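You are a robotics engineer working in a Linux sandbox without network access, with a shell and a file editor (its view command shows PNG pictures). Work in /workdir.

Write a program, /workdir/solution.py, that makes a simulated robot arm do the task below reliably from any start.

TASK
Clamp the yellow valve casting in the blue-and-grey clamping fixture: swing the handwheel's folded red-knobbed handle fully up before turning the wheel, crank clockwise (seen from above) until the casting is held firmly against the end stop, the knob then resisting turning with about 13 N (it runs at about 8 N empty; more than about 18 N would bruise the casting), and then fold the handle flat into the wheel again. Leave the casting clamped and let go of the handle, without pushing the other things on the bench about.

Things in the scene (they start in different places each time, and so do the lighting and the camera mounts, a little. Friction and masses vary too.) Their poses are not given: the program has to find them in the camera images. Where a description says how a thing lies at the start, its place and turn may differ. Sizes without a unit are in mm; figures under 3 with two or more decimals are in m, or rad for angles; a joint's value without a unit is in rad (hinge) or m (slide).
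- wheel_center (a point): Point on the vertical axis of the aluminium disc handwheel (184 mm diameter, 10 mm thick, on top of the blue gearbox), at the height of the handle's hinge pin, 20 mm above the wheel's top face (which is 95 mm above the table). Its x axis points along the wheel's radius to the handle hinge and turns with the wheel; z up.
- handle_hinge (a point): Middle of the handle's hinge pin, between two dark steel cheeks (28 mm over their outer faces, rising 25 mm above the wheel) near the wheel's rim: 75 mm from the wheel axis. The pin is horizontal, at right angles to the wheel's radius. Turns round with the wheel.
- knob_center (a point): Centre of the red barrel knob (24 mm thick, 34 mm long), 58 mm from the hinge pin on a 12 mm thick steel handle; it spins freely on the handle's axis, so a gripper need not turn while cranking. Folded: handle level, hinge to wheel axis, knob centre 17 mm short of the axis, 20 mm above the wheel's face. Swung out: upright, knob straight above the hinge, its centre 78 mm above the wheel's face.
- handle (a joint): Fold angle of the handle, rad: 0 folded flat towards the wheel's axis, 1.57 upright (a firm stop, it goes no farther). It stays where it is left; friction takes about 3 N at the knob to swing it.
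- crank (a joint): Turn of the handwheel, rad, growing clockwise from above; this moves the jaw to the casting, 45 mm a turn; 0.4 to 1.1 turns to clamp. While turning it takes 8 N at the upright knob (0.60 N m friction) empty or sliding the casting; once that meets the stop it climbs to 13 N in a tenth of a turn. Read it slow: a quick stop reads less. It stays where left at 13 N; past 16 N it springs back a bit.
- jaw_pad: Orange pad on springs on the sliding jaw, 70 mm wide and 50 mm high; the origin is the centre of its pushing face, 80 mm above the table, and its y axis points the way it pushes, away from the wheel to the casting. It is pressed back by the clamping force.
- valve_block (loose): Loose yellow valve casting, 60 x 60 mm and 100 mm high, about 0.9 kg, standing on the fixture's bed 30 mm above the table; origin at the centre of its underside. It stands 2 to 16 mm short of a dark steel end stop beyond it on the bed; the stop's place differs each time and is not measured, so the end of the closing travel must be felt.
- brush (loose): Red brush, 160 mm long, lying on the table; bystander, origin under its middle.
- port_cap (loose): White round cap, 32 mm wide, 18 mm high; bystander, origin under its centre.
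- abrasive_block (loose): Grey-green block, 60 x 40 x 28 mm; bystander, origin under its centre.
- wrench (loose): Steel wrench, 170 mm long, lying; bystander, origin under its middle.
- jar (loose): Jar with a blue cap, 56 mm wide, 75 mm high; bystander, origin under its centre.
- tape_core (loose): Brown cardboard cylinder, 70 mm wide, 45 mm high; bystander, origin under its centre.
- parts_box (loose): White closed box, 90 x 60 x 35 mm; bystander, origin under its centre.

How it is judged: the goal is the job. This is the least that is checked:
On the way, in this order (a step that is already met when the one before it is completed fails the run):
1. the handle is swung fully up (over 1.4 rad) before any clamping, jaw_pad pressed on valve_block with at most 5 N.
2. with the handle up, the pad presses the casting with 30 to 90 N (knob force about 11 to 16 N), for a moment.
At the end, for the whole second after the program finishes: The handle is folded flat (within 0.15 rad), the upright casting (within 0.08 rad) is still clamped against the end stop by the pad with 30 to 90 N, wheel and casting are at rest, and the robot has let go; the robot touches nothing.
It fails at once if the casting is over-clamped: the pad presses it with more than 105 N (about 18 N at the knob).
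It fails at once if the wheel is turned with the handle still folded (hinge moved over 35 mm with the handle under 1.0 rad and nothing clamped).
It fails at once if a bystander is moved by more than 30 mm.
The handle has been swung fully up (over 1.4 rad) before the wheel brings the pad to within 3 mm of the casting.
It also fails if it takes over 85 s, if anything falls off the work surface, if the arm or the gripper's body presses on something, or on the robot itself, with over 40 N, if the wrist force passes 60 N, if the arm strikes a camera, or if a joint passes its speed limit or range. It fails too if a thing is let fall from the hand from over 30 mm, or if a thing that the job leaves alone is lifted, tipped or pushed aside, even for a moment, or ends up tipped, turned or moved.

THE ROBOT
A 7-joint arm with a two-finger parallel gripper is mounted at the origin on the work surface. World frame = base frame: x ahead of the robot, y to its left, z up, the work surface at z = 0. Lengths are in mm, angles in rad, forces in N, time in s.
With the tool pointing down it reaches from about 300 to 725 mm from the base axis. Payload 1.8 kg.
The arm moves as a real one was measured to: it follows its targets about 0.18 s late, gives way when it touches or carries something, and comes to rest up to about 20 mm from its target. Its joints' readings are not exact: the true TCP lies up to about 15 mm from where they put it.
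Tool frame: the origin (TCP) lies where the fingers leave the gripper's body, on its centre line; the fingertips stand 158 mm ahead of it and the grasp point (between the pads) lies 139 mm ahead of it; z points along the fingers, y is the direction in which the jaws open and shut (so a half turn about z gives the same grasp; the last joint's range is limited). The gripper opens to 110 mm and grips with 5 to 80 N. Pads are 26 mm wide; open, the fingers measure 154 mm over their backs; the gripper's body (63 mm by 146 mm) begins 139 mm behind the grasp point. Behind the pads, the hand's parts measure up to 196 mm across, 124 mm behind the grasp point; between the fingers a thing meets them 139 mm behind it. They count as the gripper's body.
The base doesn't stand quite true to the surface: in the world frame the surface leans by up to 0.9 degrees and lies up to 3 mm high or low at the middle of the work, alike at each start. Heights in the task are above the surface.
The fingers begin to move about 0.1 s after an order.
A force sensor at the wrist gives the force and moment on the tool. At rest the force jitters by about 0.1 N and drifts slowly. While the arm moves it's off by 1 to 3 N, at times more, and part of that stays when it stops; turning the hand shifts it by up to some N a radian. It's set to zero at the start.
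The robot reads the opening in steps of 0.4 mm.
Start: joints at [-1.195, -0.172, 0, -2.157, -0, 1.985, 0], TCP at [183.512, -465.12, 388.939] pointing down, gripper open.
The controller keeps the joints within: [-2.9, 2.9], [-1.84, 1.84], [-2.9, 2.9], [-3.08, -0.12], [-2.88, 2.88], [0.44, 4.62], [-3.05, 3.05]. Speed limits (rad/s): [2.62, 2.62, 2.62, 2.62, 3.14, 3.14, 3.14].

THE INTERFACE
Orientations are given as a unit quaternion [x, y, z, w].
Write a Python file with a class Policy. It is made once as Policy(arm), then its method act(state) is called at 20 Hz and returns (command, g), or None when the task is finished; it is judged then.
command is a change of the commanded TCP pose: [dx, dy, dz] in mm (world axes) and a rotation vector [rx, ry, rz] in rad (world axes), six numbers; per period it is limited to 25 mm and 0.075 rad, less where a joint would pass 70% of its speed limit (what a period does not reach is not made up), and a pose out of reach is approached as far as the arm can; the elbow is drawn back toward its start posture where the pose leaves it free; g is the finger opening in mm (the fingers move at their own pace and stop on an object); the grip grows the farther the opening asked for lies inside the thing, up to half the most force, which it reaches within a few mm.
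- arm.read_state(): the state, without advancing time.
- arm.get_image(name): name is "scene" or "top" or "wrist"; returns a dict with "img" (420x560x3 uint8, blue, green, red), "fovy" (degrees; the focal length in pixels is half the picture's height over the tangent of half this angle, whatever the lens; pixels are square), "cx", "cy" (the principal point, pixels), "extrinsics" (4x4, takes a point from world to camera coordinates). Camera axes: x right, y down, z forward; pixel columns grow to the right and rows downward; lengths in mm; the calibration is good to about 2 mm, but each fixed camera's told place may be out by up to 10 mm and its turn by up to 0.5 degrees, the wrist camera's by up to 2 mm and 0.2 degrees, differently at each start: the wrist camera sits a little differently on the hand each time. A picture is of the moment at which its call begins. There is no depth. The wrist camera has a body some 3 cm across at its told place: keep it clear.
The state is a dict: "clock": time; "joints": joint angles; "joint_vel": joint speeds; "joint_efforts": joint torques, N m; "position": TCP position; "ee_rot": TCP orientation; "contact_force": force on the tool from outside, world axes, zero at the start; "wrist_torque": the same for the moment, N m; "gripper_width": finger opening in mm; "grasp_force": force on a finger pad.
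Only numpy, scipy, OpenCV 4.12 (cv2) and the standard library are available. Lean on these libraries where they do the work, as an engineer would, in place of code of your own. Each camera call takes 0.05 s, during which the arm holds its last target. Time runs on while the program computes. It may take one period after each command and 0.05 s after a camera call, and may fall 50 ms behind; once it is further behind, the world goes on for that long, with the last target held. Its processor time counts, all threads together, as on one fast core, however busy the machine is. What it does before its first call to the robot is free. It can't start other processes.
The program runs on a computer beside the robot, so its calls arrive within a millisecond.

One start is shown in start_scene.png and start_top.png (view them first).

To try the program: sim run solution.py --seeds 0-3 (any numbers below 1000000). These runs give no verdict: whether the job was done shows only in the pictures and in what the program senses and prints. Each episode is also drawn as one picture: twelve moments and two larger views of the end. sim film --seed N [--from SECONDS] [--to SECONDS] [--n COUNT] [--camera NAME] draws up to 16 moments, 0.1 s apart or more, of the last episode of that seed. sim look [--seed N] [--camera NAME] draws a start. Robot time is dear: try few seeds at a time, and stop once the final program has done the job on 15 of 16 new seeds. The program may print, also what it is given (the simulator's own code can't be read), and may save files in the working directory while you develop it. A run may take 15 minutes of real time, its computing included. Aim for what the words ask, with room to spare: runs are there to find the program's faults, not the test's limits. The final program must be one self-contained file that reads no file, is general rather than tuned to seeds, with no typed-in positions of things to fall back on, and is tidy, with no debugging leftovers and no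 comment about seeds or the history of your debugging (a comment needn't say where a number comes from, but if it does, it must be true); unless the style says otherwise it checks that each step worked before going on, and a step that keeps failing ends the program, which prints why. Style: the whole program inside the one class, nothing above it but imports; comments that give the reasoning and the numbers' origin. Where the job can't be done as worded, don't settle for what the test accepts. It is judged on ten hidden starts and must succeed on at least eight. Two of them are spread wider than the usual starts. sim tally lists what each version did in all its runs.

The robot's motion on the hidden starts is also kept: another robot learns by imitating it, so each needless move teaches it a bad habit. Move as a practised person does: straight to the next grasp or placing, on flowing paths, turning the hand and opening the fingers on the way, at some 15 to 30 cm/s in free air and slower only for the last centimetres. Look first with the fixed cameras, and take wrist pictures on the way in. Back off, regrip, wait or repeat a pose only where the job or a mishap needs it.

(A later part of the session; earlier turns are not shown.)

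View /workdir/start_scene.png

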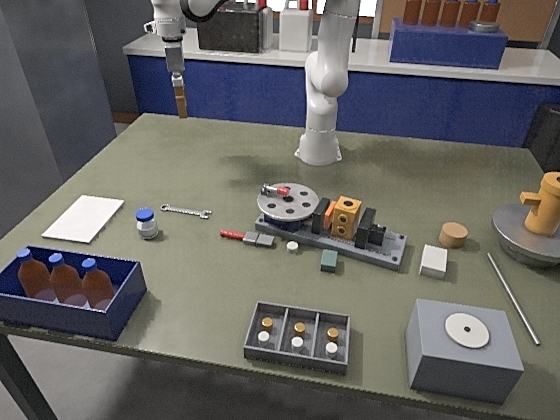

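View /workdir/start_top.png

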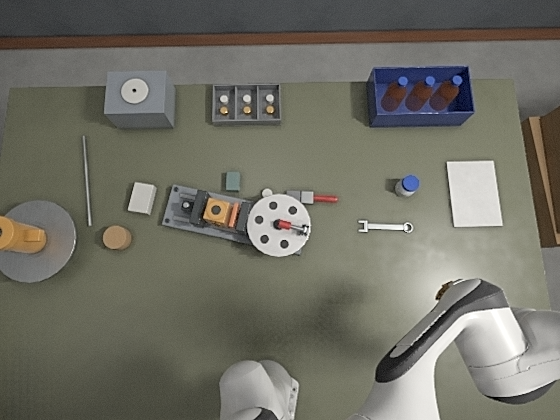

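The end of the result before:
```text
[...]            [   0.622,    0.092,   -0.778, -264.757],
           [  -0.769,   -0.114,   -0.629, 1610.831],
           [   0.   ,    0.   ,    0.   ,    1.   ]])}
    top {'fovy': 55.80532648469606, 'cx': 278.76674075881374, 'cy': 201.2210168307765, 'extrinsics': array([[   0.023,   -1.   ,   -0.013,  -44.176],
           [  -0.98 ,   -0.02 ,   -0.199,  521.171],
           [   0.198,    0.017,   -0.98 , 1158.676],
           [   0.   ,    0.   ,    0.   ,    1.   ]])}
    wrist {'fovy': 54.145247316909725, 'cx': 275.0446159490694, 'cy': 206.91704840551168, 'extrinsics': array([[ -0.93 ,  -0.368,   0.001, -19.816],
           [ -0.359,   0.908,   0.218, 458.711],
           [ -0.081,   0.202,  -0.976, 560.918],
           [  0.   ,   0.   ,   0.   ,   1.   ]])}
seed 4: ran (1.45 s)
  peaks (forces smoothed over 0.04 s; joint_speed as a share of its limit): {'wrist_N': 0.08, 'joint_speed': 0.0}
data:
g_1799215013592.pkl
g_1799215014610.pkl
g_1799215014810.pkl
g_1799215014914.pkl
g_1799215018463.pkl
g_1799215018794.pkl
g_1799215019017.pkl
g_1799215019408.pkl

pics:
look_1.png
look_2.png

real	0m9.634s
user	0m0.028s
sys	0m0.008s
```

```bash
cd /workdir; i=0; for f in $(grep -o 'data/g_.*pkl' grab.log); do mv $f data/s$i.pkl; i=$((i+1)); done
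cat > v.py <<'E'
import pickle,cv2,numpy as np
from scipy.spatial.transform import Rotation as R
np.set_printoptions(precision=3,suppress=True)
T=[];S=[]
for i in range(8):
    d=pickle.load(open(f'data/s{i}.pkl','rb'))
    T.append(cv2.resize(d['top']['img'][140:300,140:380],None,fx=2,fy=2,interpolation=cv2.INTER_CUBIC))
    S.append(cv2.resize(d['scene']['img'][140:300,180:420],None,fx=2,fy=2,interpolation=cv2.INTER_CUBIC))
for n,L in(('t',T),('s',S)):cv2.imwrite(f'pics/{n}.png',np.vstack([np.hstack(L[:3]),np.hstack(L[3:6]),np.hstack(L[6:]+[L[0]*0])]))
st=d['state'];H=np.eye(4);H[:3,:3]=R.from_quat(st['ee_rot']).as_matrix();H[:3,3]=st['position']
print(H);print(np.linalg.inv(H)@np.linalg.inv(d['wrist']['extrinsics']))
for n in('top','scene'):print(np.linalg.inv(d[n]['extrinsics']))
E
python3 v.py
```

View /workdir/pics/t.png

View /workdir/pics/s.png

```text
[[   0.367   -0.93    -0.003  183.807]
 [  -0.93    -0.367    0.009 -465.82 ]
 [  -0.009    0.      -1.     384.012]
 [   0.       0.       0.       1.   ]]
[[  0.001  -0.978  -0.208  68.381]
 [  1.      0.      0.001  18.981]
 [ -0.001  -0.208   0.978 -64.36 ]
 [  0.      0.      0.      1.   ]]
[[   0.106   -0.965    0.241  250.435]
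 [  -0.994   -0.103    0.026  -63.02 ]
 [  -0.001   -0.242   -0.97  1213.327]
 [   0.       0.       0.       1.   ]]
[[  -0.127    0.613   -0.779 1398.101]
 [   0.992    0.07    -0.107   67.701]
 [  -0.011   -0.787   -0.617  781.589]
 [   0.       0.       0.       1.   ]]
```

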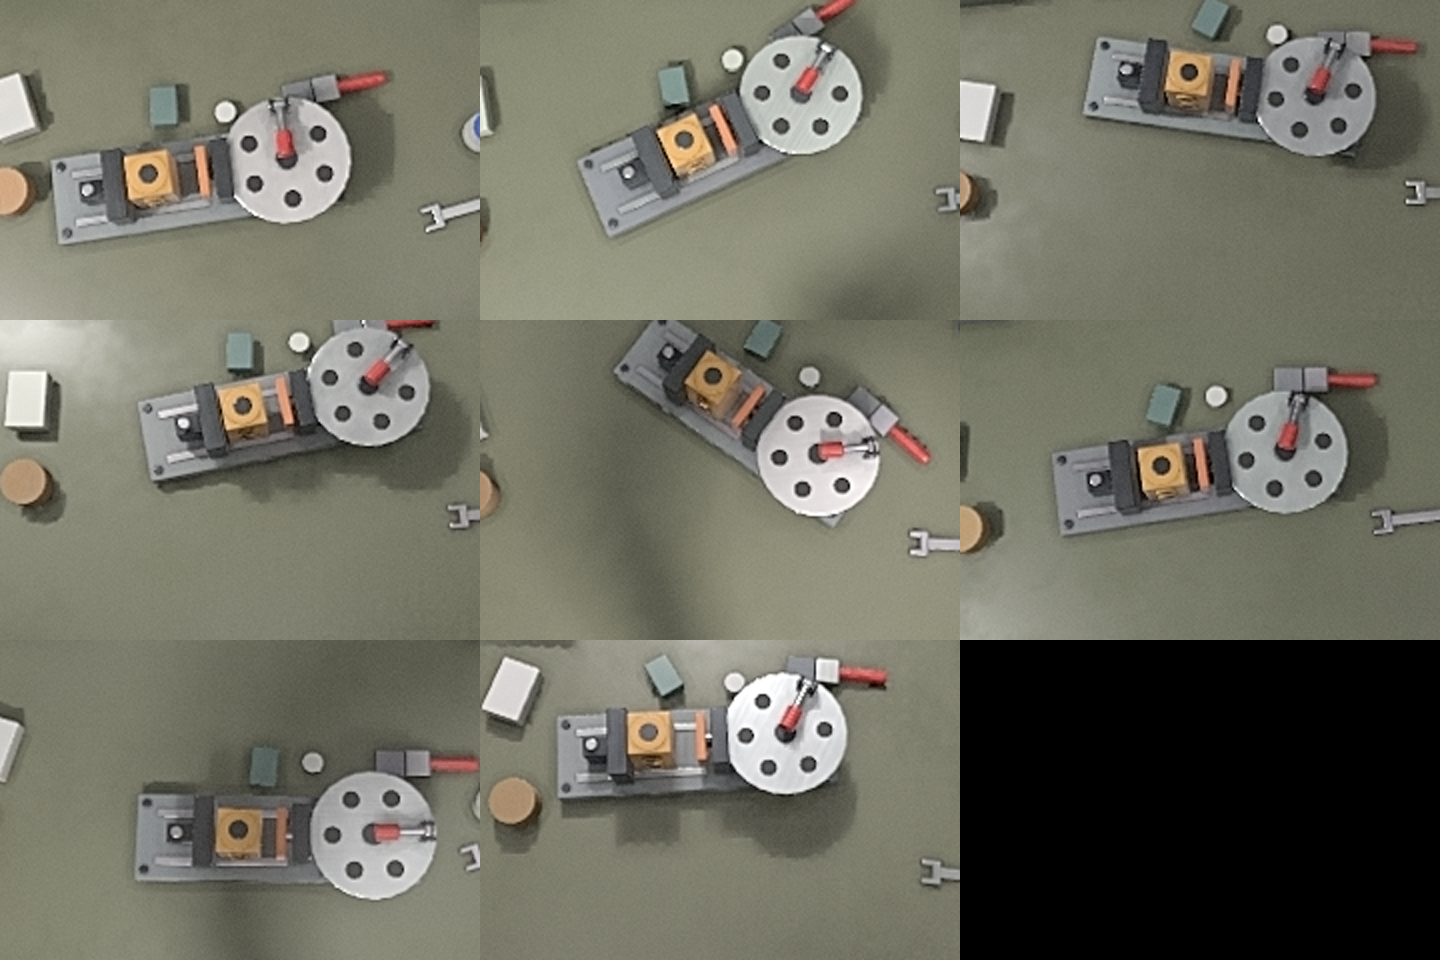

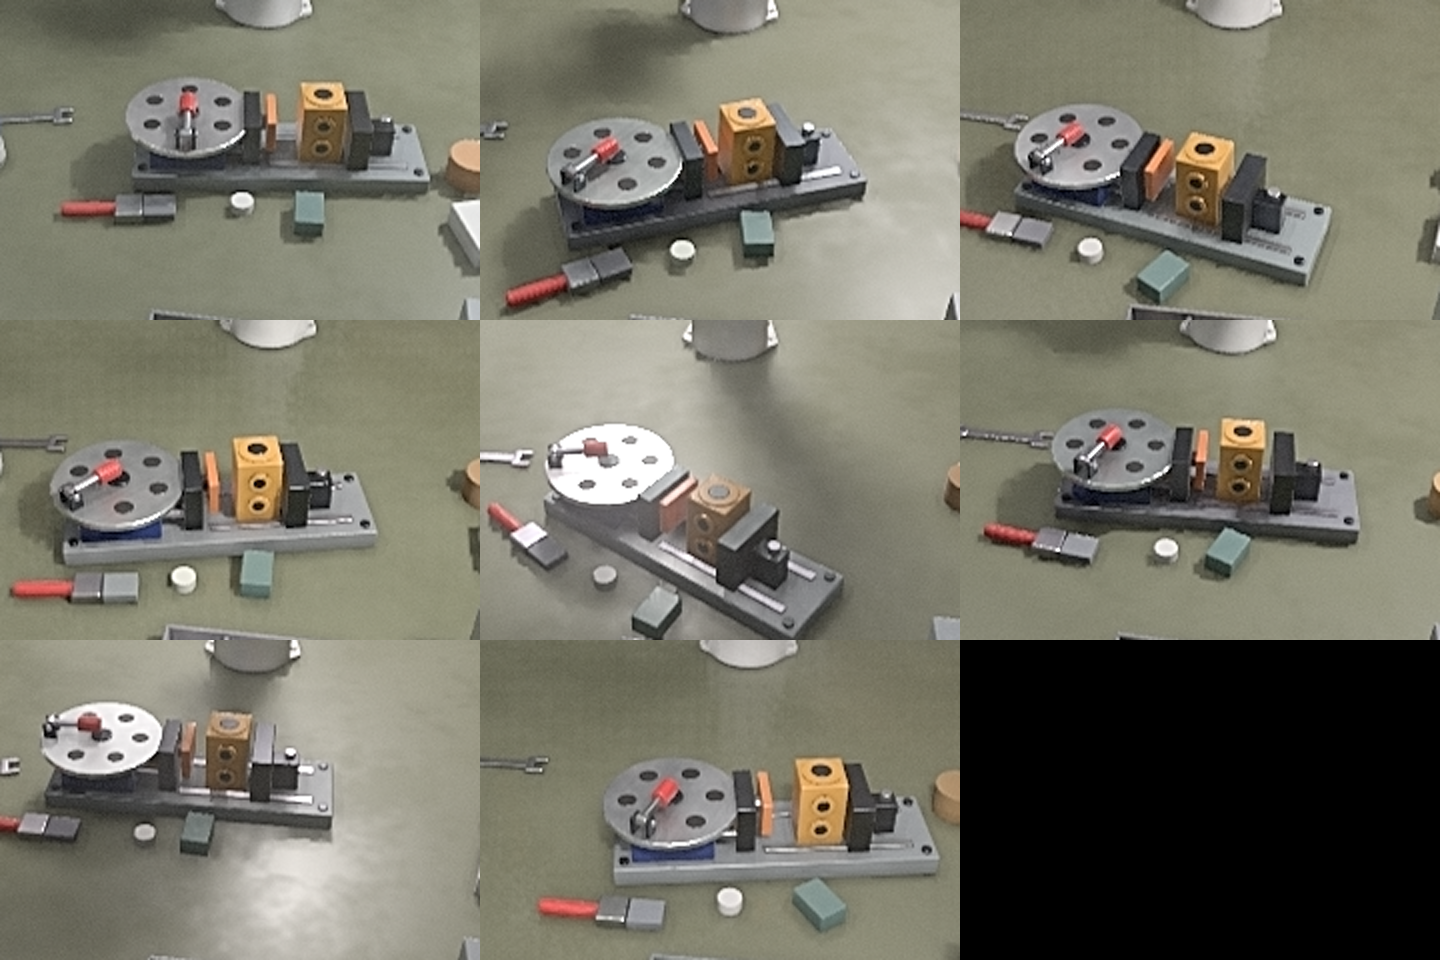

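```bash
cd /workdir; cat > v2.py <<'E'
import pickle,cv2,numpy as np
np.set_printoptions(precision=2,suppress=True)
def K(c):
    f=210/np.tan(np.radians(c['fovy']/2));return np.array([[f,0,c['cx']],[0,f,c['cy']],[0,0,1]])
def back(c,uv,z):
    T=np.linalg.inv(c['extrinsics']);d=T[:3,:3]@np.linalg.solve(K(c),[*uv,1]);return T[:3,3]+d*(z-T[2,3])/d[2]
def rect(c,p,z,s=.6,n=400):
    A=np.array([[s,0,p[0]-s*n/2],[0,-s,p[1]+s*n/2],[0,0,z],[0,0,1]])
    return cv2.warpPerspective(c['img'],K(c)@c['extrinsics'][:3]@A,(n,n),flags=cv2.INTER_CUBIC|cv2.WARP_INVERSE_MAP)
if __name__=='__main__':
  O=[]
  for i in range(8):
    d=pickle.load(open(f'data/s{i}.pkl','rb'))
    for cam in('scene','top'):
      c=d[cam];h=cv2.cvtColor(c['img'],cv2.COLOR_BGR2HSV)
      m=(((h[...,0]<6)|(h[...,0]>170))&(h[...,1]>100)&(h[...,2]>70)).astype(np.uint8)
      n,l,s,ce=cv2.connectedComponentsWithStats(m)
      C=[(s[k,4],back(c,ce[k],115),np.median(h[l==k],axis=0)) for k in range(1,n) if s[k,4]>25]
      C=[x for x in C if 300<np.hypot(*x[1][:2])<800 and x[1][0]>0]
      print(i,cam,C)
    p=min(C,key=lambda x:x[1][0])[1]
    O.append(rect(c,p,95))
  cv2.imwrite('pics/t.png',np.vstack([np.hstack(O[:4]),np.hstack(O[4:])]))
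E
python3 v2.py
```

View /workdir/pics/t.png

```text
0 scene [(np.int32(48), array([459.05, -71.04, 115.  ]), array([  0., 124., 181.])), (np.int32(156), array([ 698.55, -155.27,  115.  ]), array([  2. , 126. , 161.5]))]
0 top [(np.int32(157), array([ 586.65, -177.48,  115.  ]), array([  2., 136., 155.])), (np.int32(88), array([500.48, -66.57, 115.  ]), array([  1. , 136.5, 186. ]))]
1 scene [(np.int32(73), array([ 598.77, -123.47,  115.  ]), array([  0., 119., 165.]))]
1 top [(np.int32(132), array([ 696.43, -162.06,  115.  ]), array([  2. , 134.5, 165.5])), (np.int32(80), array([ 582.8 , -112.01,  115.  ]), array([  1. , 136. , 180.5]))]
2 scene [(np.int32(60), array([ 577.11, -170.69,  115.  ]), array([  0., 113., 190.])), (np.int32(144), array([ 756.68, -256.7 ,  115.  ]), array([  1. , 133.5, 165. ]))]
2 top [(np.int32(137), array([ 628.09, -296.08,  115.  ]), array([  2., 127., 129.])), (np.int32(79), array([ 586.25, -180.77,  115.  ]), array([  0., 130., 145.]))]
3 scene [(np.int32(93), array([ 618.33, -167.47,  115.  ]), array([  1., 121., 208.]))]
3 top [(np.int32(134), array([ 700.18, -225.86,  115.  ]), array([  2. , 130.5, 158. ])), (np.int32(77), array([ 617.67, -177.25,  115.  ]), array([  0., 128., 172.]))]
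4 scene [(np.int32(62), array([ 676.02, -235.83,  115.  ]), array([  1. , 117. , 143.5]))]
4 top [(np.int32(151), array([ 539.79, -255.45,  115.  ]), array([  2., 127., 173.])), (np.int32(69), array([ 523.66, -143.46,  115.  ]), array([  1., 125., 183.]))]
5 scene [(np.int32(58), array([ 515.31, -131.54,  115.  ]), array([  0., 123., 183.])), (np.int32(151), array([ 727.95, -209.79,  115.  ]), array([  1., 130., 160.]))]
5 top [(np.int32(139), array([ 592.96, -228.06,  115.  ]), array([  2., 133., 138.])), (np.int32(87), array([ 520.41, -126.58,  115.  ]), array([  0., 136., 152.]))]
6 scene [(np.int32(46), array([ 448.85, -213.42,  115.  ]), array([  0. , 119.5, 113. ])), (np.int32(111), array([ 677.75, -280.74,  115.  ]), array([  1., 136., 132.]))]
6 top [(np.int32(135), array([ 536.51, -313.18,  115.  ]), array([  2., 116., 154.])), (np.int32(58), array([ 437.86, -215.25,  115.  ]), array([  1., 113., 176.]))]
7 scene [(np.int32(85), array([579.22, -66.25, 115.  ]), array([  0., 134., 203.]))]
7 top [(np.int32(133), array([ 669.88, -172.43,  115.  ]), array([  1., 133., 173.])), (np.int32(69), array([594.37, -73.66, 115.  ]), array([  0., 124., 169.]))]
```

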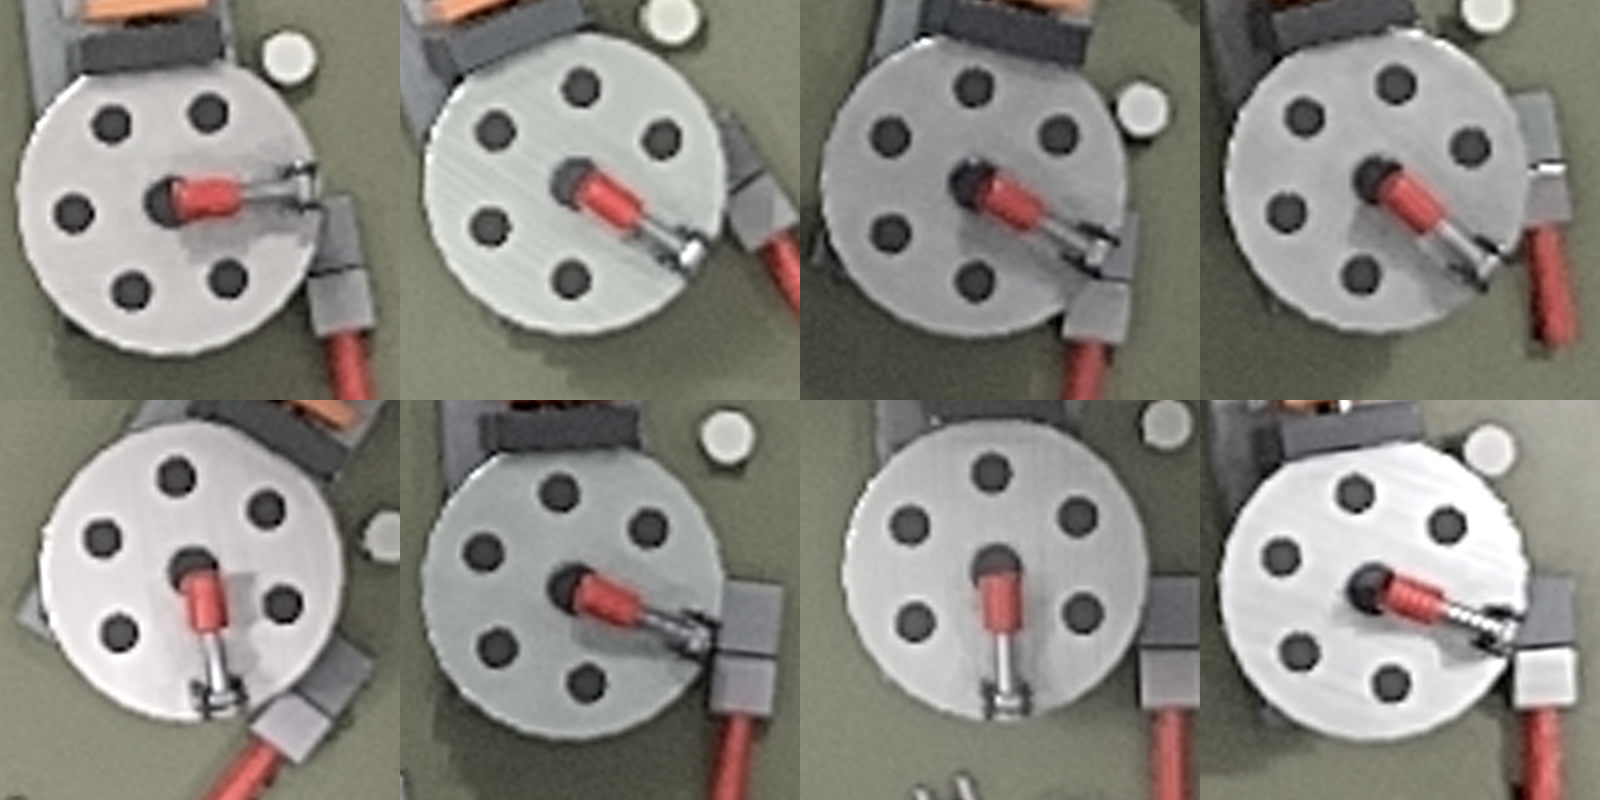

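```bash
cd /workdir; cat > exp1.py <<'E'
import numpy as np, cv2, pickle, time
from scipy.spatial.transform import Rotation as R
from scipy.optimize import least_squares
from scipy.ndimage import map_coordinates
class Policy:
    def __init__(s, arm):
        s.arm=arm; s.g=s.run(); s.log=[]; s.pics=[]
    def act(s, st):
        s.st=st
        r=next(s.g,None)
        s.log.append((dict(st),s.p.copy(),s.r.as_quat()))
        if r is None: pickle.dump((s.log,s.pics),open('data/e1.pkl','wb'))
        return r
    def P(s,c):
        f=210/np.tan(np.radians(c['fovy']/2));return np.array([[f,0,c['cx']],[0,f,c['cy']],[0,0,1]])@c['extrinsics'][:3]
    def find(s):
        c=s.arm.get_image('top');P=s.P(c);h=cv2.cvtColor(c['img'],cv2.COLOR_BGR2HSV)
        m=(((h[...,0]<6)|(h[...,0]>170))&(h[...,1]>90)&(h[...,2]>60)).astype(np.uint8)
        n,l,st,ce=cv2.connectedComponentsWithStats(m);g=cv2.GaussianBlur(h[...,2].astype(np.float32),(0,0),1.2)
        best=(-9,)
        for k in range(1,n):
            if st[k,4]<20: continue
            q=np.linalg.solve(P@np.array([[1,0,0],[0,1,0],[0,0,115],[0,0,1]]),[*ce[k],1]);q=q[:2]/q[2]
            th=np.radians(np.arange(0,360,2.));cen=q[0]+1j*q[1]-19*np.exp(1j*th)
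            def samp(a):
                w=cen[:,None]+58*np.exp(1j*(th[:,None]+np.radians(a)));u=P@np.stack([w.real.ravel(),w.imag.ravel(),np.full(w.size,95),np.ones(w.size)])
                return np.log(10+map_coordinates(g,[u[1]/u[2],u[0]/u[2]],order=1,mode='nearest').reshape(w.shape))
            sc=samp(np.arange(30,360,60)).mean(1)-samp(np.arange(60,360,60)).max(1);i=sc.argmax()
            if sc[i]>best[0]:best=(sc[i],cen[i],th[i])
        print(best);return best[1:]
    def step(s,p,r,g):
        d=np.r_[p-s.p,(r*s.r.inv()).as_rotvec()];s.p=p;s.r=r;return d,g
    def move(s,p,r,T,g):
        p0,r0=s.p,s.r;n=int(T*20);rv=(r*r0.inv()).as_rotvec()
        for i in range(1,n+1):
            t=i/n;a=t*t*(3-2*t);yield s.step(p0+a*(p-p0),R.from_rotvec(a*rv)*r0,g)
    def run(s):
        s.p=np.array([183.512,-465.12,388.939]);s.r=R.from_euler('xz',[np.pi,-1.195])
        c,th=s.find();th=(th+np.pi)%(2*np.pi)-np.pi;r=R.from_euler('xz',[np.pi,th]);k=c+17*np.exp(1j*th)
        p=np.array([k.real,k.imag,115+158+90])
        for i,x in enumerate(s.move(p,r,2.2,50)):
            if i in(28,34,40):s.pics.append(s.arm.get_image('wrist'))
            yield x
        yield from s.move(p,r,1,50); s.pics.append(s.arm.get_image('wrist'))
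        p=p-[0,0,55]
        yield from s.move(p,r,.8,50); yield from s.move(p,r,.8,50);s.pics.append(s.arm.get_image('wrist'))
        yield from s.move(p,r,1,0);s.pics.append(s.arm.get_image('wrist'));s.pics.append(s.arm.get_image('scene'))
        for i in range(121):
            a=i/120*2*np.pi;yield s.step(p+75*np.array([np.cos(a)-1,-np.sin(a),0]),r,24)
        yield from s.move(s.p,r,1,24);s.pics.append(s.arm.get_image('wrist'))
        yield from s.move(s.p,R.from_euler('z',1.5)*r,1.5,24);yield from s.move(s.p,s.r,.6,24)
E
sim run exp1.py --seeds 1
cat > p1.py <<'E'
import pickle,numpy as np,cv2
from scipy.spatial.transform import Rotation as R
np.set_printoptions(precision=1,suppress=True,linewidth=200)
L,P=pickle.load(open('data/e1.pkl','rb'))
for s,p,q in L[::3]:print('%.2f'%s['clock'],p,s['position']-p,np.degrees((R.from_quat(s['ee_rot'])*R.from_quat(q).inv()).as_rotvec()),s['contact_force'],'%.1f %.1f'%(s['gripper_width'],s['grasp_force']))
I=[p['img'] for p in P];I+=[I[0]*0]*(9-len(I))
cv2.imwrite('pics/t.png',np.vstack([np.hstack(I[i:i+3]) for i in(0,3,6)]))
E
python3 p1.py; python3 -c "import matplotlib"
```

View /workdir/pics/t.png

```text
seed 1: ran (16.7 s)
  peaks (forces smoothed over 0.04 s; joint_speed as a share of its limit): {'wrist_N': 1.72, 'joint_speed': 0.47}
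  printed:
    (np.float32(0.79040384), np.complex128(566.8440806416502-100.79561292065463j), np.float64(5.689773361501515))
seed 1 drawn, picture: /workdir/pics/film_9_1.png
1 run
0.00 [ 184.1 -464.6  388.9] [-0.3 -1.2 -4.9] [ 0.5  0.2 -0.1] [0. 0. 0.] 110.4 0.0
0.20 [ 192.8 -456.9  388.3] [-8.9 -9.  -4.3] [ 0.5  0.2 -0.8] [-0.1 -0.1 -0.1] 101.3 0.0
0.35 [ 210.5 -441.   387.2] [-23.9 -23.6  -3.2] [ 0.5  0.2 -2. ] [-0.9 -0.3  0.4] 55.2 0.0
0.50 [ 235.8 -418.5  385.5] [-36.3 -39.4  -3.5] [ 0.6  0.5 -2.6] [-0.9  0.2  0.7] 50.3 0.0
0.65 [ 267.1 -390.5  383.5] [-43.9 -50.9  -4.6] [ 0.9  0.8 -3. ] [-0.2 -0.4 -1.3] 49.9 0.0
0.80 [ 302.9 -358.5  381.1] [-48.2 -56.9  -4.3] [ 1.1  1.  -3.6] [-0.2 -0.9 -0.1] 49.9 0.0
0.95 [ 341.8 -323.8  378.6] [-51.6 -58.9  -2.7] [ 1.2  1.2 -4. ] [ 0.6  0.3 -0.2] 49.9 0.0
1.10 [ 382.2 -287.7  376. ] [-54.4 -58.7  -1.3] [ 1.   1.2 -4.2] [-0.7  0.6 -0.3] 49.9 0.0
1.25 [ 422.6 -251.6  373.3] [-56.8 -56.3  -0. ] [ 0.6  1.2 -4.3] [1.1 0.8 0.2] 49.9 0.0
1.40 [ 461.5 -216.9  370.8] [-60.7 -50.6   0. ] [-0.   1.  -4.2] [ 1.9  1.7 -0.7] 49.9 0.0
1.60 [ 497.4 -184.9  368.5] [-52.1 -33.1  -1.5] [-0.2  0.8 -3.2] [ 1.2  4.4 -1.3] 49.9 0.0
1.75 [ 528.7 -157.   366.4] [-56.5 -35.7  -1.2] [ 0.3  0.5 -3.4] [ 0.3  1.6 -0.8] 49.9 0.0
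1.95 [ 554.  -134.4  364.8] [-43.  -25.1  -1.8] [ 0.4  0.3 -2.3] [ 3.1  3.2 -0.5] 49.9 0.0
2.10 [ 571.7 -118.6  363.6] [-37.6 -21.9  -3.4] [ 0.4  0.2 -1.9] [ 1.3  2.  -0.4] 49.9 0.0
2.30 [ 580.3 -110.8  363. ] [-19.3  -8.4  -5.6] [ 0.4 -0.2 -0.4] [2.7 3.  0.2] 49.9 0.0
2.45 [ 580.9 -110.3  363. ] [-7.9 -0.2 -7.5] [ 0.6 -0.4  0.5] [1.7 1.8 0. ] 49.9 0.0
2.60 [ 580.9 -110.3  363. ] [-2.   2.7 -8.6] [ 0.7 -0.6  0.8] [ 1.5  2.5 -0.2] 49.9 0.0
2.75 [ 580.9 -110.3  363. ] [-1.   1.4 -8.6] [ 0.7 -0.6  0.7] [1.1 1.9 0.1] 49.9 0.0
2.90 [ 580.9 -110.3  363. ] [-0.8  0.1 -8.4] [ 0.5 -0.6  0.6] [ 1.   2.  -0.1] 49.9 0.0
3.05 [ 580.9 -110.3  363. ] [-0.6 -0.1 -8.5] [ 0.4 -0.6  0.6] [ 1.2  1.9 -0. ] 49.9 0.0
3.20 [ 580.9 -110.3  363. ] [-0.4  0.  -8.7] [ 0.3 -0.5  0.6] [ 1.4  2.1 -0.1] 49.9 0.0
3.35 [ 580.9 -110.3  363. ] [-0.3 -0.1 -8.8] [ 0.2 -0.5  0.6] [ 1.   1.9 -0. ] 49.9 0.0
3.55 [ 580.9 -110.3  357.9] [-0.2 -0.4 -3.9] [ 0.1 -0.5  0.6] [ 1.4  2.3 -0.1] 49.9 0.0
3.70 [ 580.9 -110.3  345.6] [-0.2 -0.5  8.1] [-0.  -0.4  0.5] [ 1.3  2.1 -0.1] 49.9 0.0
3.85 [ 580.9 -110.3  330.4] [-0.2 -0.6 19.2] [ 0.1 -0.   0.5] [1.7 2.3 0.1] 49.9 0.0
4.00 [ 580.9 -110.3  316.6] [-0.1 -0.6 21.5] [0.3 0.6 0.5] [ 1.   2.1 -0.3] 49.9 0.0
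4.15 [ 580.9 -110.3  308.6] [ 0.6 -0.6 13.1] [0.5 0.7 0.5] [1.7 1.7 0.2] 49.9 0.0
4.30 [ 580.9 -110.3  308. ] [ 0.8 -0.6 -0.4] [0.6 0.9 0.5] [ 1.9  2.1 -0.8] 49.9 0.0
4.45 [ 580.9 -110.3  308. ] [ 0.8 -0.6 -6.2] [0.6 1.1 0.5] [ 1.3  1.7 -0.6] 49.9 0.0
4.60 [ 580.9 -110.3  308. ] [ 1.  -0.7 -6.5] [0.5 1.1 0.5] [1.5 1.7 0.1] 49.9 0.0
4.75 [ 580.9 -110.3  308. ] [ 1.1 -0.7 -6.6] [0.4 1.1 0.5] [1.4 2.  0. ] 49.9 0.0
4.90 [ 580.9 -110.3  308. ] [ 1.1 -0.8 -6.7] [0.3 1.1 0.5] [1.3 1.9 0.1] 49.9 0.0
5.05 [ 580.9 -110.3  308. ] [ 1.1 -1.  -6.9] [0.2 1.2 0.5] [1.2 1.8 0.1] 49.9 0.0
5.25 [ 580.9 -110.3  308. ] [ 1.1 -1.1 -7. ] [0.1 1.2 0.5] [ 1.4  2.1 -0. ] 40.8 0.0
5.40 [ 580.9 -110.3  308. ] [ 1.1 -1.2 -7.1] [0.1 1.2 0.5] [1.4 1.9 0.1] 3.0 0.0
5.55 [ 580.9 -110.3  308. ] [ 1.1 -1.4 -7.2] [0.  1.2 0.5] [1.5 1.9 0.2] 0.4 0.0
5.70 [ 580.9 -110.3  308. ] [ 1.1 -1.4 -7.3] [-0.1  1.2  0.5] [1.2 1.9 0.1] 0.4 0.0
5.85 [ 580.9 -110.3  308. ] [ 1.1 -1.5 -7.3] [-0.1  1.2  0.5] [1.3 1.9 0.1] 0.4 0.0
6.00 [ 580.9 -110.3  308. ] [ 1.1 -1.6 -7.4] [-0.2  1.2  0.5] [0.9 1.8 0.2] 0.4 0.0
6.25 [ 580.8 -114.2  308. ] [ 1.3  2.2 -7.5] [-0.3  1.3  0.5] [1.1 2.1 0.2] 0.4 0.0
6.40 [ 579.3 -125.9  308. ] [ 2.7 13.3 -7.5] [-0.3  1.3  0.4] [1.2 3.  0.3] 18.9 0.0
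6.55 [ 576.  -137.2  308. ] [ 4.8 17.9 -7.6] [-0.4  1.3 -0.2] [1.5 3.2 0.3] 23.8 0.0
6.70 [ 570.9 -147.8  308. ] [ 7.4 17.  -7.7] [-0.6  1.3 -0.4] [0.4 0.7 0.4] 23.8 0.0
6.85 [ 564.2 -157.5  308. ] [11.4 15.2 -7.9] [-0.6  1.4 -0.4] [ 1.3  2.4 -0.7] 23.8 0.0
7.00 [ 556.1 -166.   308. ] [16.6 12.8 -8. ] [-0.6  1.4 -0.5] [ 1.6  1.7 -0. ] 23.8 0.0
7.15 [ 546.8 -173.2  308. ] [21.2  9.9 -8.8] [-0.5  1.5 -0.5] [ 1.4  2.8 -0. ] 23.8 0.0
7.30 [ 536.4 -178.8  308. ] [24.1  7.1 -9.5] [-0.5  1.6 -0.5] [ 1.4  1.  -0.7] 23.8 0.0
7.45 [ 525.3 -182.7  308. ] [25.8  4.3 -9.4] [-0.5  1.7 -0.5] [1.6 1.9 0.5] 23.8 0.0
7.60 [ 513.8 -184.9  308. ] [26.9  1.5 -9. ] [-0.5  1.7 -0.5] [ 1.5  1.8 -0.4] 23.8 0.0
7.75 [ 502.  -185.2  308. ] [27.4 -1.2 -8.8] [-0.4  1.7 -0.5] [1.3 0.9 0.7] 23.8 0.0
7.90 [ 490.3 -183.7  308. ] [27.5 -4.  -8.7] [-0.4  1.8 -0.5] [ 1.3  1.7 -0. ] 23.8 0.0
8.05 [ 479.1 -180.3  308. ] [27.1 -6.6 -8.6] [-0.4  1.8 -0.5] [ 0.8  2.3 -0.6] 23.8 0.0
8.20 [ 468.4 -175.3  308. ] [26.3 -9.1 -8.5] [-0.4  1.9 -0.5] [ 1.5  2.6 -0.6] 23.8 0.0
8.35 [ 458.7 -168.6  308. ] [ 24.8 -11.7  -8.4] [-0.3  1.9 -0.5] [ 0.9  1.9 -0.2] 23.8 0.0
8.50 [ 450.2 -160.5  308. ] [ 22.2 -15.6  -8.2] [-0.3  1.9 -0.5] [ 1.5  1.8 -0.3] 23.8 0.0
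8.65 [ 443.  -151.1  308. ] [ 19.1 -19.5  -8. ] [-0.2  2.  -0.4] [ 1.   1.7 -0.2] 23.8 0.0
8.80 [ 437.4 -140.8  308. ] [ 16.2 -21.7  -7.8] [-0.1  1.9  0. ] [ 1.5  1.4 -0.2] 23.8 0.0
8.95 [ 433.5 -129.7  308. ] [ 13.2 -22.8  -7.6] [0.  1.9 0.7] [ 0.9  1.9 -0.7] 23.8 0.0
9.10 [ 431.3 -118.1  308. ] [ 10.1 -23.4  -7.4] [0.1 1.9 1. ] [ 1.2  1.3 -0.2] 23.8 0.0
9.25 [ 431.  -106.4  308. ] [  7.  -23.3  -7.2] [0.1 1.9 1.1] [1.7 2.1 0.2] 23.8 0.0
9.40 [432.6 -94.7 308. ] [  3.7 -22.7  -6.9] [0.  1.8 1.1] [ 0.9  2.2 -0.8] 23.8 0.0
9.55 [435.9 -83.4 308. ] [  0.5 -21.9  -6.7] [-0.   1.8  1.1] [1.5 2.5 0.1] 23.8 0.0
9.70 [441.  -72.8 308. ] [ -2.7 -20.7  -6.5] [-0.1  1.7  1.1] [1.8 1.9 0.4] 23.8 0.0
9.85 [447.7 -63.1 308. ] [ -6.6 -19.1  -6.4] [-0.1  1.6  1.1] [1.5 1.7 0.2] 23.8 0.0
10.00 [455.8 -54.6 308. ] [-12.1 -17.   -6.2] [-0.3  1.4  1.1] [ 1.9  2.3 -0.3] 23.8 0.0
10.15 [465.1 -47.4 308. ] [-18.6 -14.5  -5.7] [-0.4  1.1  1.1] [1.4 1.9 0.7] 23.8 0.0
10.30 [475.4 -41.8 308. ] [-23.3 -12.   -4.6] [-0.5  0.9  1.1] [2.1 1.5 0. ] 23.8 0.0
10.45 [486.5 -37.9 308. ] [-25.5  -9.4  -3.9] [-0.4  0.7  1.1] [1.3 2.2 1. ] 23.8 0.0
10.60 [498.1 -35.7 308. ] [-26.3  -6.7  -3.9] [-0.3  0.6  1. ] [ 2.3  2.2 -0.4] 23.8 0.0
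10.75 [509.9 -35.4 308. ] [-26.4  -3.7  -4.4] [-0.1  0.5  1. ] [ 1.3  2.2 -0.6] 23.8 0.0
10.90 [521.5 -36.9 308. ] [-25.9  -0.3  -4.7] [0.1 0.3 0.9] [1.4 2.4 0.5] 23.8 0.0
11.05 [532.8 -40.3 308. ] [-24.8   3.5  -5. ] [0.3 0.1 0.9] [0.7 2.  0.7] 23.8 0.0
11.20 [543.4 -45.3 308. ] [-23.2   7.3  -5.3] [ 0.5 -0.2  0.9] [1.  2.2 0.4] 23.8 0.0
11.35 [553.1 -52.  308. ] [-21.1  10.4  -5.7] [ 0.6 -0.5  0.6] [ 1.7  3.  -0. ] 23.8 0.0
11.50 [561.7 -60.1 308. ] [-18.5  12.6  -6.1] [ 0.6 -0.7  0.3] [ 1.2  1.8 -0.2] 23.8 0.0
11.65 [568.8 -69.5 308. ] [-15.8  14.8  -6.6] [ 0.5 -0.9 -0.2] [1.2 1.3 0.1] 23.8 0.0
11.80 [574.5 -79.8 308. ] [-13.1  17.2  -6.9] [ 0.4 -0.9 -0.7] [ 1.5  2.3 -0. ] 23.8 0.0
11.95 [578.4 -90.9 308. ] [-10.1  19.4  -6.9] [ 0.4 -0.9 -0.9] [1.8 1.7 0.4] 23.8 0.0
12.10 [ 580.5 -102.5  308. ] [-6.9 21.  -7. ] [ 0.3 -0.9 -0.8] [ 2.2  2.4 -0.8] 23.8 0.0
12.25 [ 580.9 -110.3  308. ] [-3.6 17.9 -7.2] [ 0.2 -0.9 -0.8] [1.3 2.3 0.2] 23.8 0.0
12.40 [ 580.9 -110.3  308. ] [-1.9  6.5 -7.4] [ 0.1 -0.8 -0.8] [1.6 0.9 0.6] 23.8 0.0
12.55 [ 580.9 -110.3  308. ] [-1.2  1.4 -7.7] [ 0.1 -0.8 -0.9] [1.4 1.4 0.5] 23.8 0.0
12.70 [ 580.9 -110.3  308. ] [-1.1  1.4 -7.7] [ 0.1 -0.8 -0.9] [1.2 2.4 0.4] 23.8 0.0
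12.85 [ 580.9 -110.3  308. ] [-1.1  1.4 -7.7] [ 0.1 -0.8 -0.9] [1.3 2.  0.4] 23.8 0.0
13.00 [ 580.9 -110.3  308. ] [-1.1  1.4 -7.7] [ 0.1 -0.8 -0.9] [1.2 1.8 0.3] 23.8 0.0
13.15 [ 580.9 -110.3  308. ] [-1.1  1.4 -7.7] [ 0.1 -0.8 -0.9] [1.2 2.1 0.3] 23.8 0.0
13.35 [ 580.9 -110.3  308. ] [-1.1  1.4 -7.7] [ 0.1 -0.8 -2. ] [1.3 2.  0.3] 23.8 0.0
13.50 [ 580.9 -110.3  308. ] [-1.1  1.4 -7.7] [ 0.2 -0.8 -6.8] [1.1 2.2 0.3] 23.8 0.0
13.65 [ 580.9 -110.3  308. ] [-1.1  1.4 -7.7] [  0.2  -0.8 -12.1] [ 1.8  2.  -0.4] 23.8 0.0
13.80 [ 580.9 -110.3  308. ] [-1.1  1.4 -7.7] [  0.2  -0.8 -16.4] [ 1.8  1.6 -0.3] 23.8 0.0
13.95 [ 580.9 -110.3  308. ] [-1.   1.6 -7.7] [  0.3  -0.8 -19.1] [ 0.9  3.5 -0.1] 23.8 0.0
14.10 [ 580.9 -110.3  308. ] [-1.   1.9 -7.7] [  0.4  -0.7 -20.3] [1.4 3.9 0.3] 23.8 0.0
14.25 [ 580.9 -110.3  308. ] [-1.1  1.8 -7.6] [  0.5  -0.7 -20. ] [1.  3.8 1.5] 23.8 0.0
14.40 [ 580.9 -110.3  308. ] [-1.2  1.8 -7.6] [  0.6  -0.7 -18. ] [0.7 5.4 0.7] 23.8 0.0
14.55 [ 580.9 -110.3  308. ] [-1.2  1.9 -7.6] [  0.6  -0.7 -14.5] [-0.1  6.1 -0.1] 23.8 0.0
14.70 [ 580.9 -110.3  308. ] [-1.3  2.1 -7.6] [ 0.6 -0.7 -9.3] [ 0.3  5.9 -0. ] 23.8 0.0
14.85 [ 580.9 -110.3  308. ] [-1.3  2.3 -7.6] [ 0.5 -0.7 -3.8] [-0.5  6.5  0.7] 23.8 0.0
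15.00 [ 580.9 -110.3  308. ] [-1.3  2.4 -7.7] [ 0.4 -0.7 -1.6] [-0.5  5.8  0.3] 23.8 0.0
15.15 [ 580.9 -110.3  308. ] [-1.3  2.3 -7.7] [ 0.4 -0.7 -1.2] [-0.8  5.9  0.1] 23.8 0.0
15.30 [ 580.9 -110.3  308. ] [-1.3  2.3 -7.7] [ 0.4 -0.7 -1. ] [-0.9  6.1 -0. ] 23.8 0.0
Traceback (most recent call last):
  File "<string>", line 1, in <module>
    import matplotlib
ModuleNotFoundError: No module named 'matplotlib'
```

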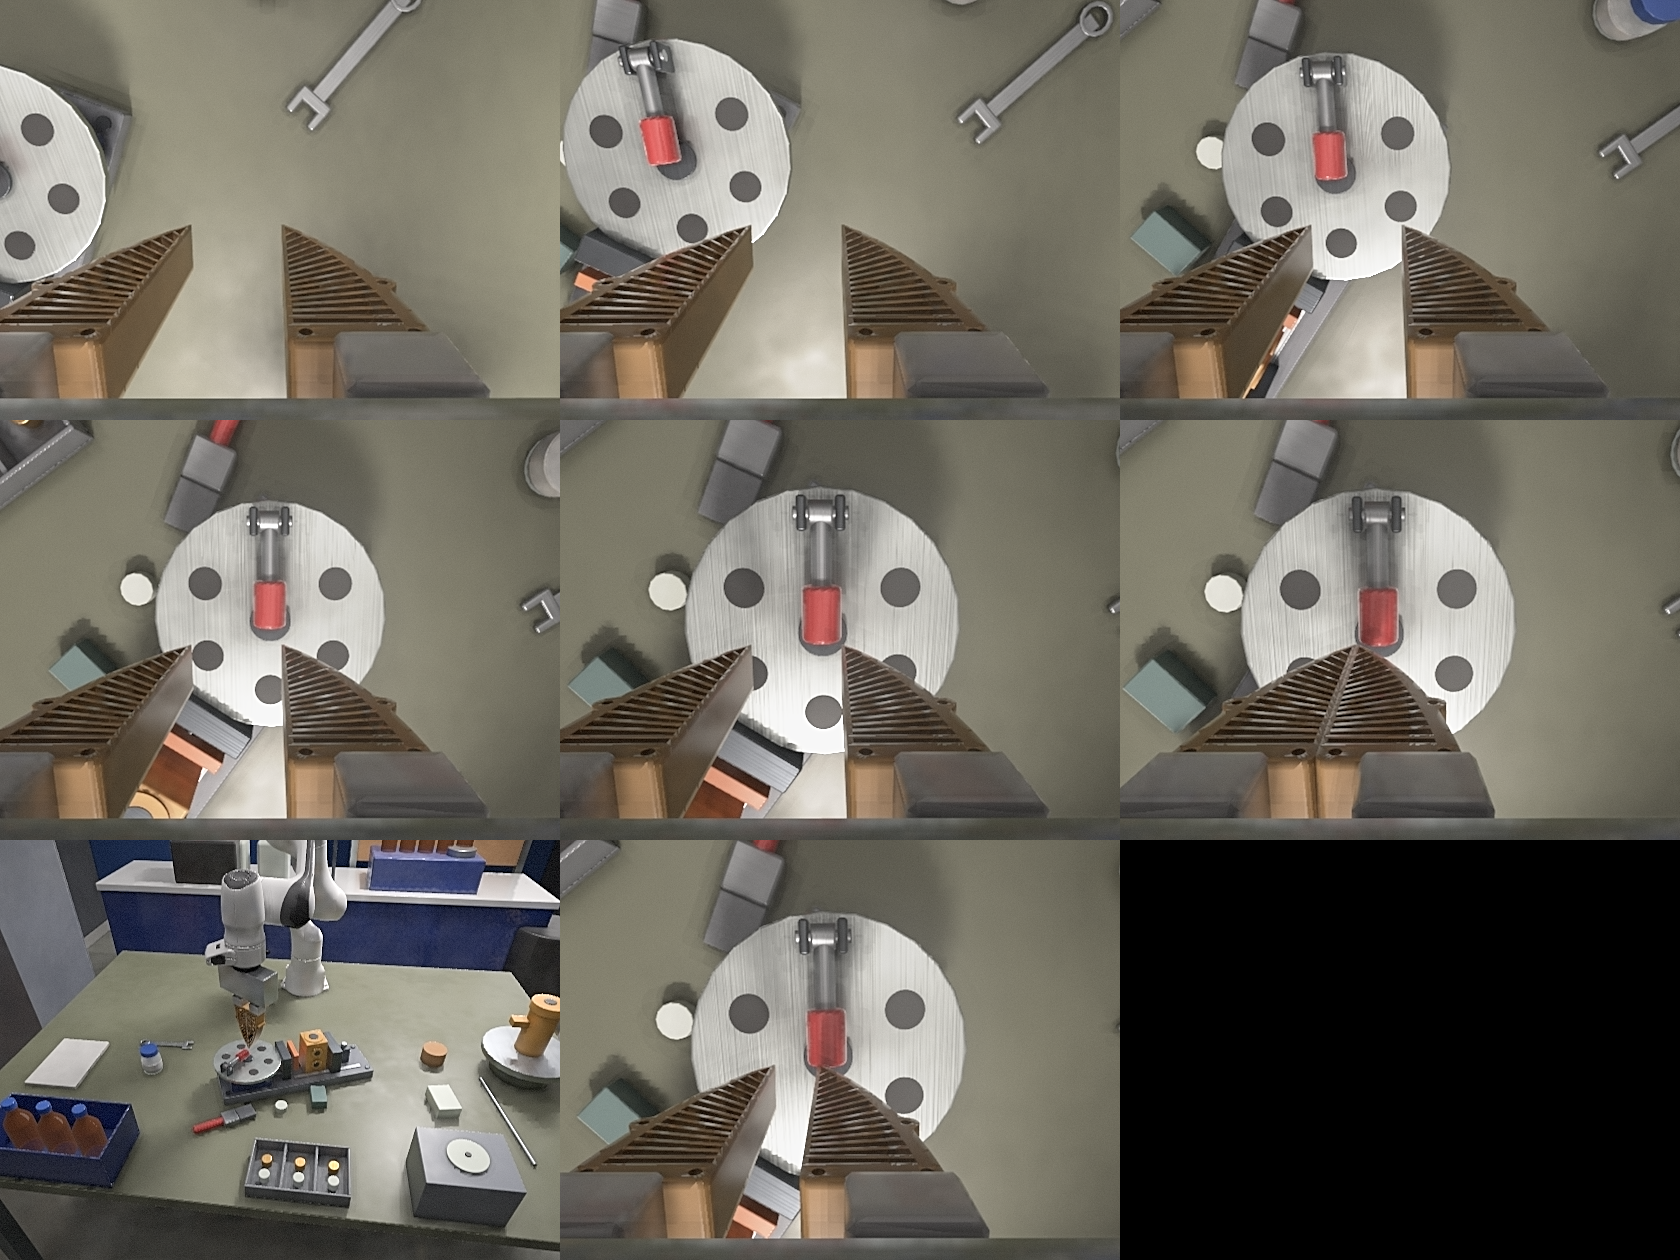

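```bash
cd /workdir; cat > v3.py <<'E'
import pickle,numpy as np,cv2
from scipy.optimize import least_squares
from scipy.ndimage import map_coordinates
from v2 import K,back
np.set_printoptions(precision=2,suppress=True,linewidth=200)
L,PP=pickle.load(open('data/e1.pkl','rb'))
def proj(P,w,z):
    u=np.einsum('ij,j...->i...',P,np.stack([w.real,w.imag,np.full(w.shape,z),np.ones(w.shape)]));return u[:2]/u[2]
def bk(P,uv,z):
    q=np.linalg.solve(P@np.array([[1,0,0],[0,1,0],[0,0,z],[0,0,1]]),np.vstack([uv,np.ones(uv.shape[1])]));return (q[0]+1j*q[1])/q[2]
D=[]
for c in [PP[i] for i in(1,2,3,4,5,7)]:
    P=K(c)@c['extrinsics'][:3];g=cv2.cvtColor(c['img'],cv2.COLOR_BGR2GRAY).astype(np.float32)
    h=cv2.cvtColor(c['img'],cv2.COLOR_BGR2HSV)
    m=(((h[...,0]<6)|(h[...,0]>170))&(h[...,1]>90)&(h[...,2]>60)).astype(np.uint8)
    n,l,st,ce=cv2.connectedComponentsWithStats(m);ks=[bk(P,ce[k][:,None],115)[0] for k in range(1,n) if st[k,4]>300]
    k=min(ks,key=lambda k:abs(k-(580-110j)));x=np.array([0,0,95,5.69]);cc=k-17*np.exp(1j*x[3]);x[:2]=cc.real,cc.imag
    for it in range(2):
        a=np.repeat(np.radians(np.arange(60,360,60)),24);d=np.exp(1j*np.tile(np.arange(24)/24*2*np.pi,5));rr=np.arange(4,20,.25)
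        cen=x[0]+1j*x[1]+58*np.exp(1j*(x[3]+a));uv=proj(P,cen[:,None]+d[:,None]*rr,x[2]);v=map_coordinates(g,uv[::-1],order=1)
        s=v[:,4:]-v[:,:-4];i=s.argmax(1);ok=s.max(1)>50;e=uv[:,np.arange(120),i+2][:,ok];a=a[ok]
        r=least_squares(lambda x:abs(bk(P,e,x[2])-x[0]-1j*x[1]-58*np.exp(1j*(x[3]+a)))-x[4],[*x[:4],12],loss='cauchy',f_scale=.4);x=r.x
    d=np.exp(1j*np.linspace(0,6.28,200));rr=np.arange(86,98,.1);uv=proj(P,x[0]+1j*x[1]+d[:,None]*rr,x[2]);v=map_coordinates(g,uv[::-1],order=1);s=v[:,:-8]-v[:,8:];ok=s.max(1)>50
    print(x,np.degrees(x[3]),(abs(r.fun)<.6).sum(),'rim',np.percentile(rr[s.argmax(1)+4][ok],[10,50,90]), np.linalg.inv(c['extrinsics'])[:3,3])
E
python3 v3.py
```

```text
[ 578.41 -126.38   99.26    5.7    12.83] 326.716504805699 114 rim [90.02 90.6  93.28] [ 521.28 -244.19  428.5 ]
[ 579.28 -126.14   99.95    5.7    12.82] 326.6341070834722 119 rim [89.8 90.2 90.8] [ 585.63 -190.67  423.47]
[ 579.71 -125.91  100.18    5.7    12.79] 326.59182368988576 104 rim [89.61 90.3  91.09] [ 626.68 -164.19  418.77]
[ 579.75 -124.6   100.47    5.7    12.88] 326.68595759692596 87 rim [88.84 89.9  90.7 ] [ 629.9  -165.13  364.32]
[ 579.73 -124.52  100.81    5.7    12.88] 326.7722677404299 83 rim [88.95 90.1  90.7 ] [ 629.99 -165.31  364.1 ]
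[ 579.75 -124.17  100.92    5.7    12.93] 326.7749312492666 69 rim [88.7  90.1  90.92] [ 624.2  -163.73  365.2 ]
```

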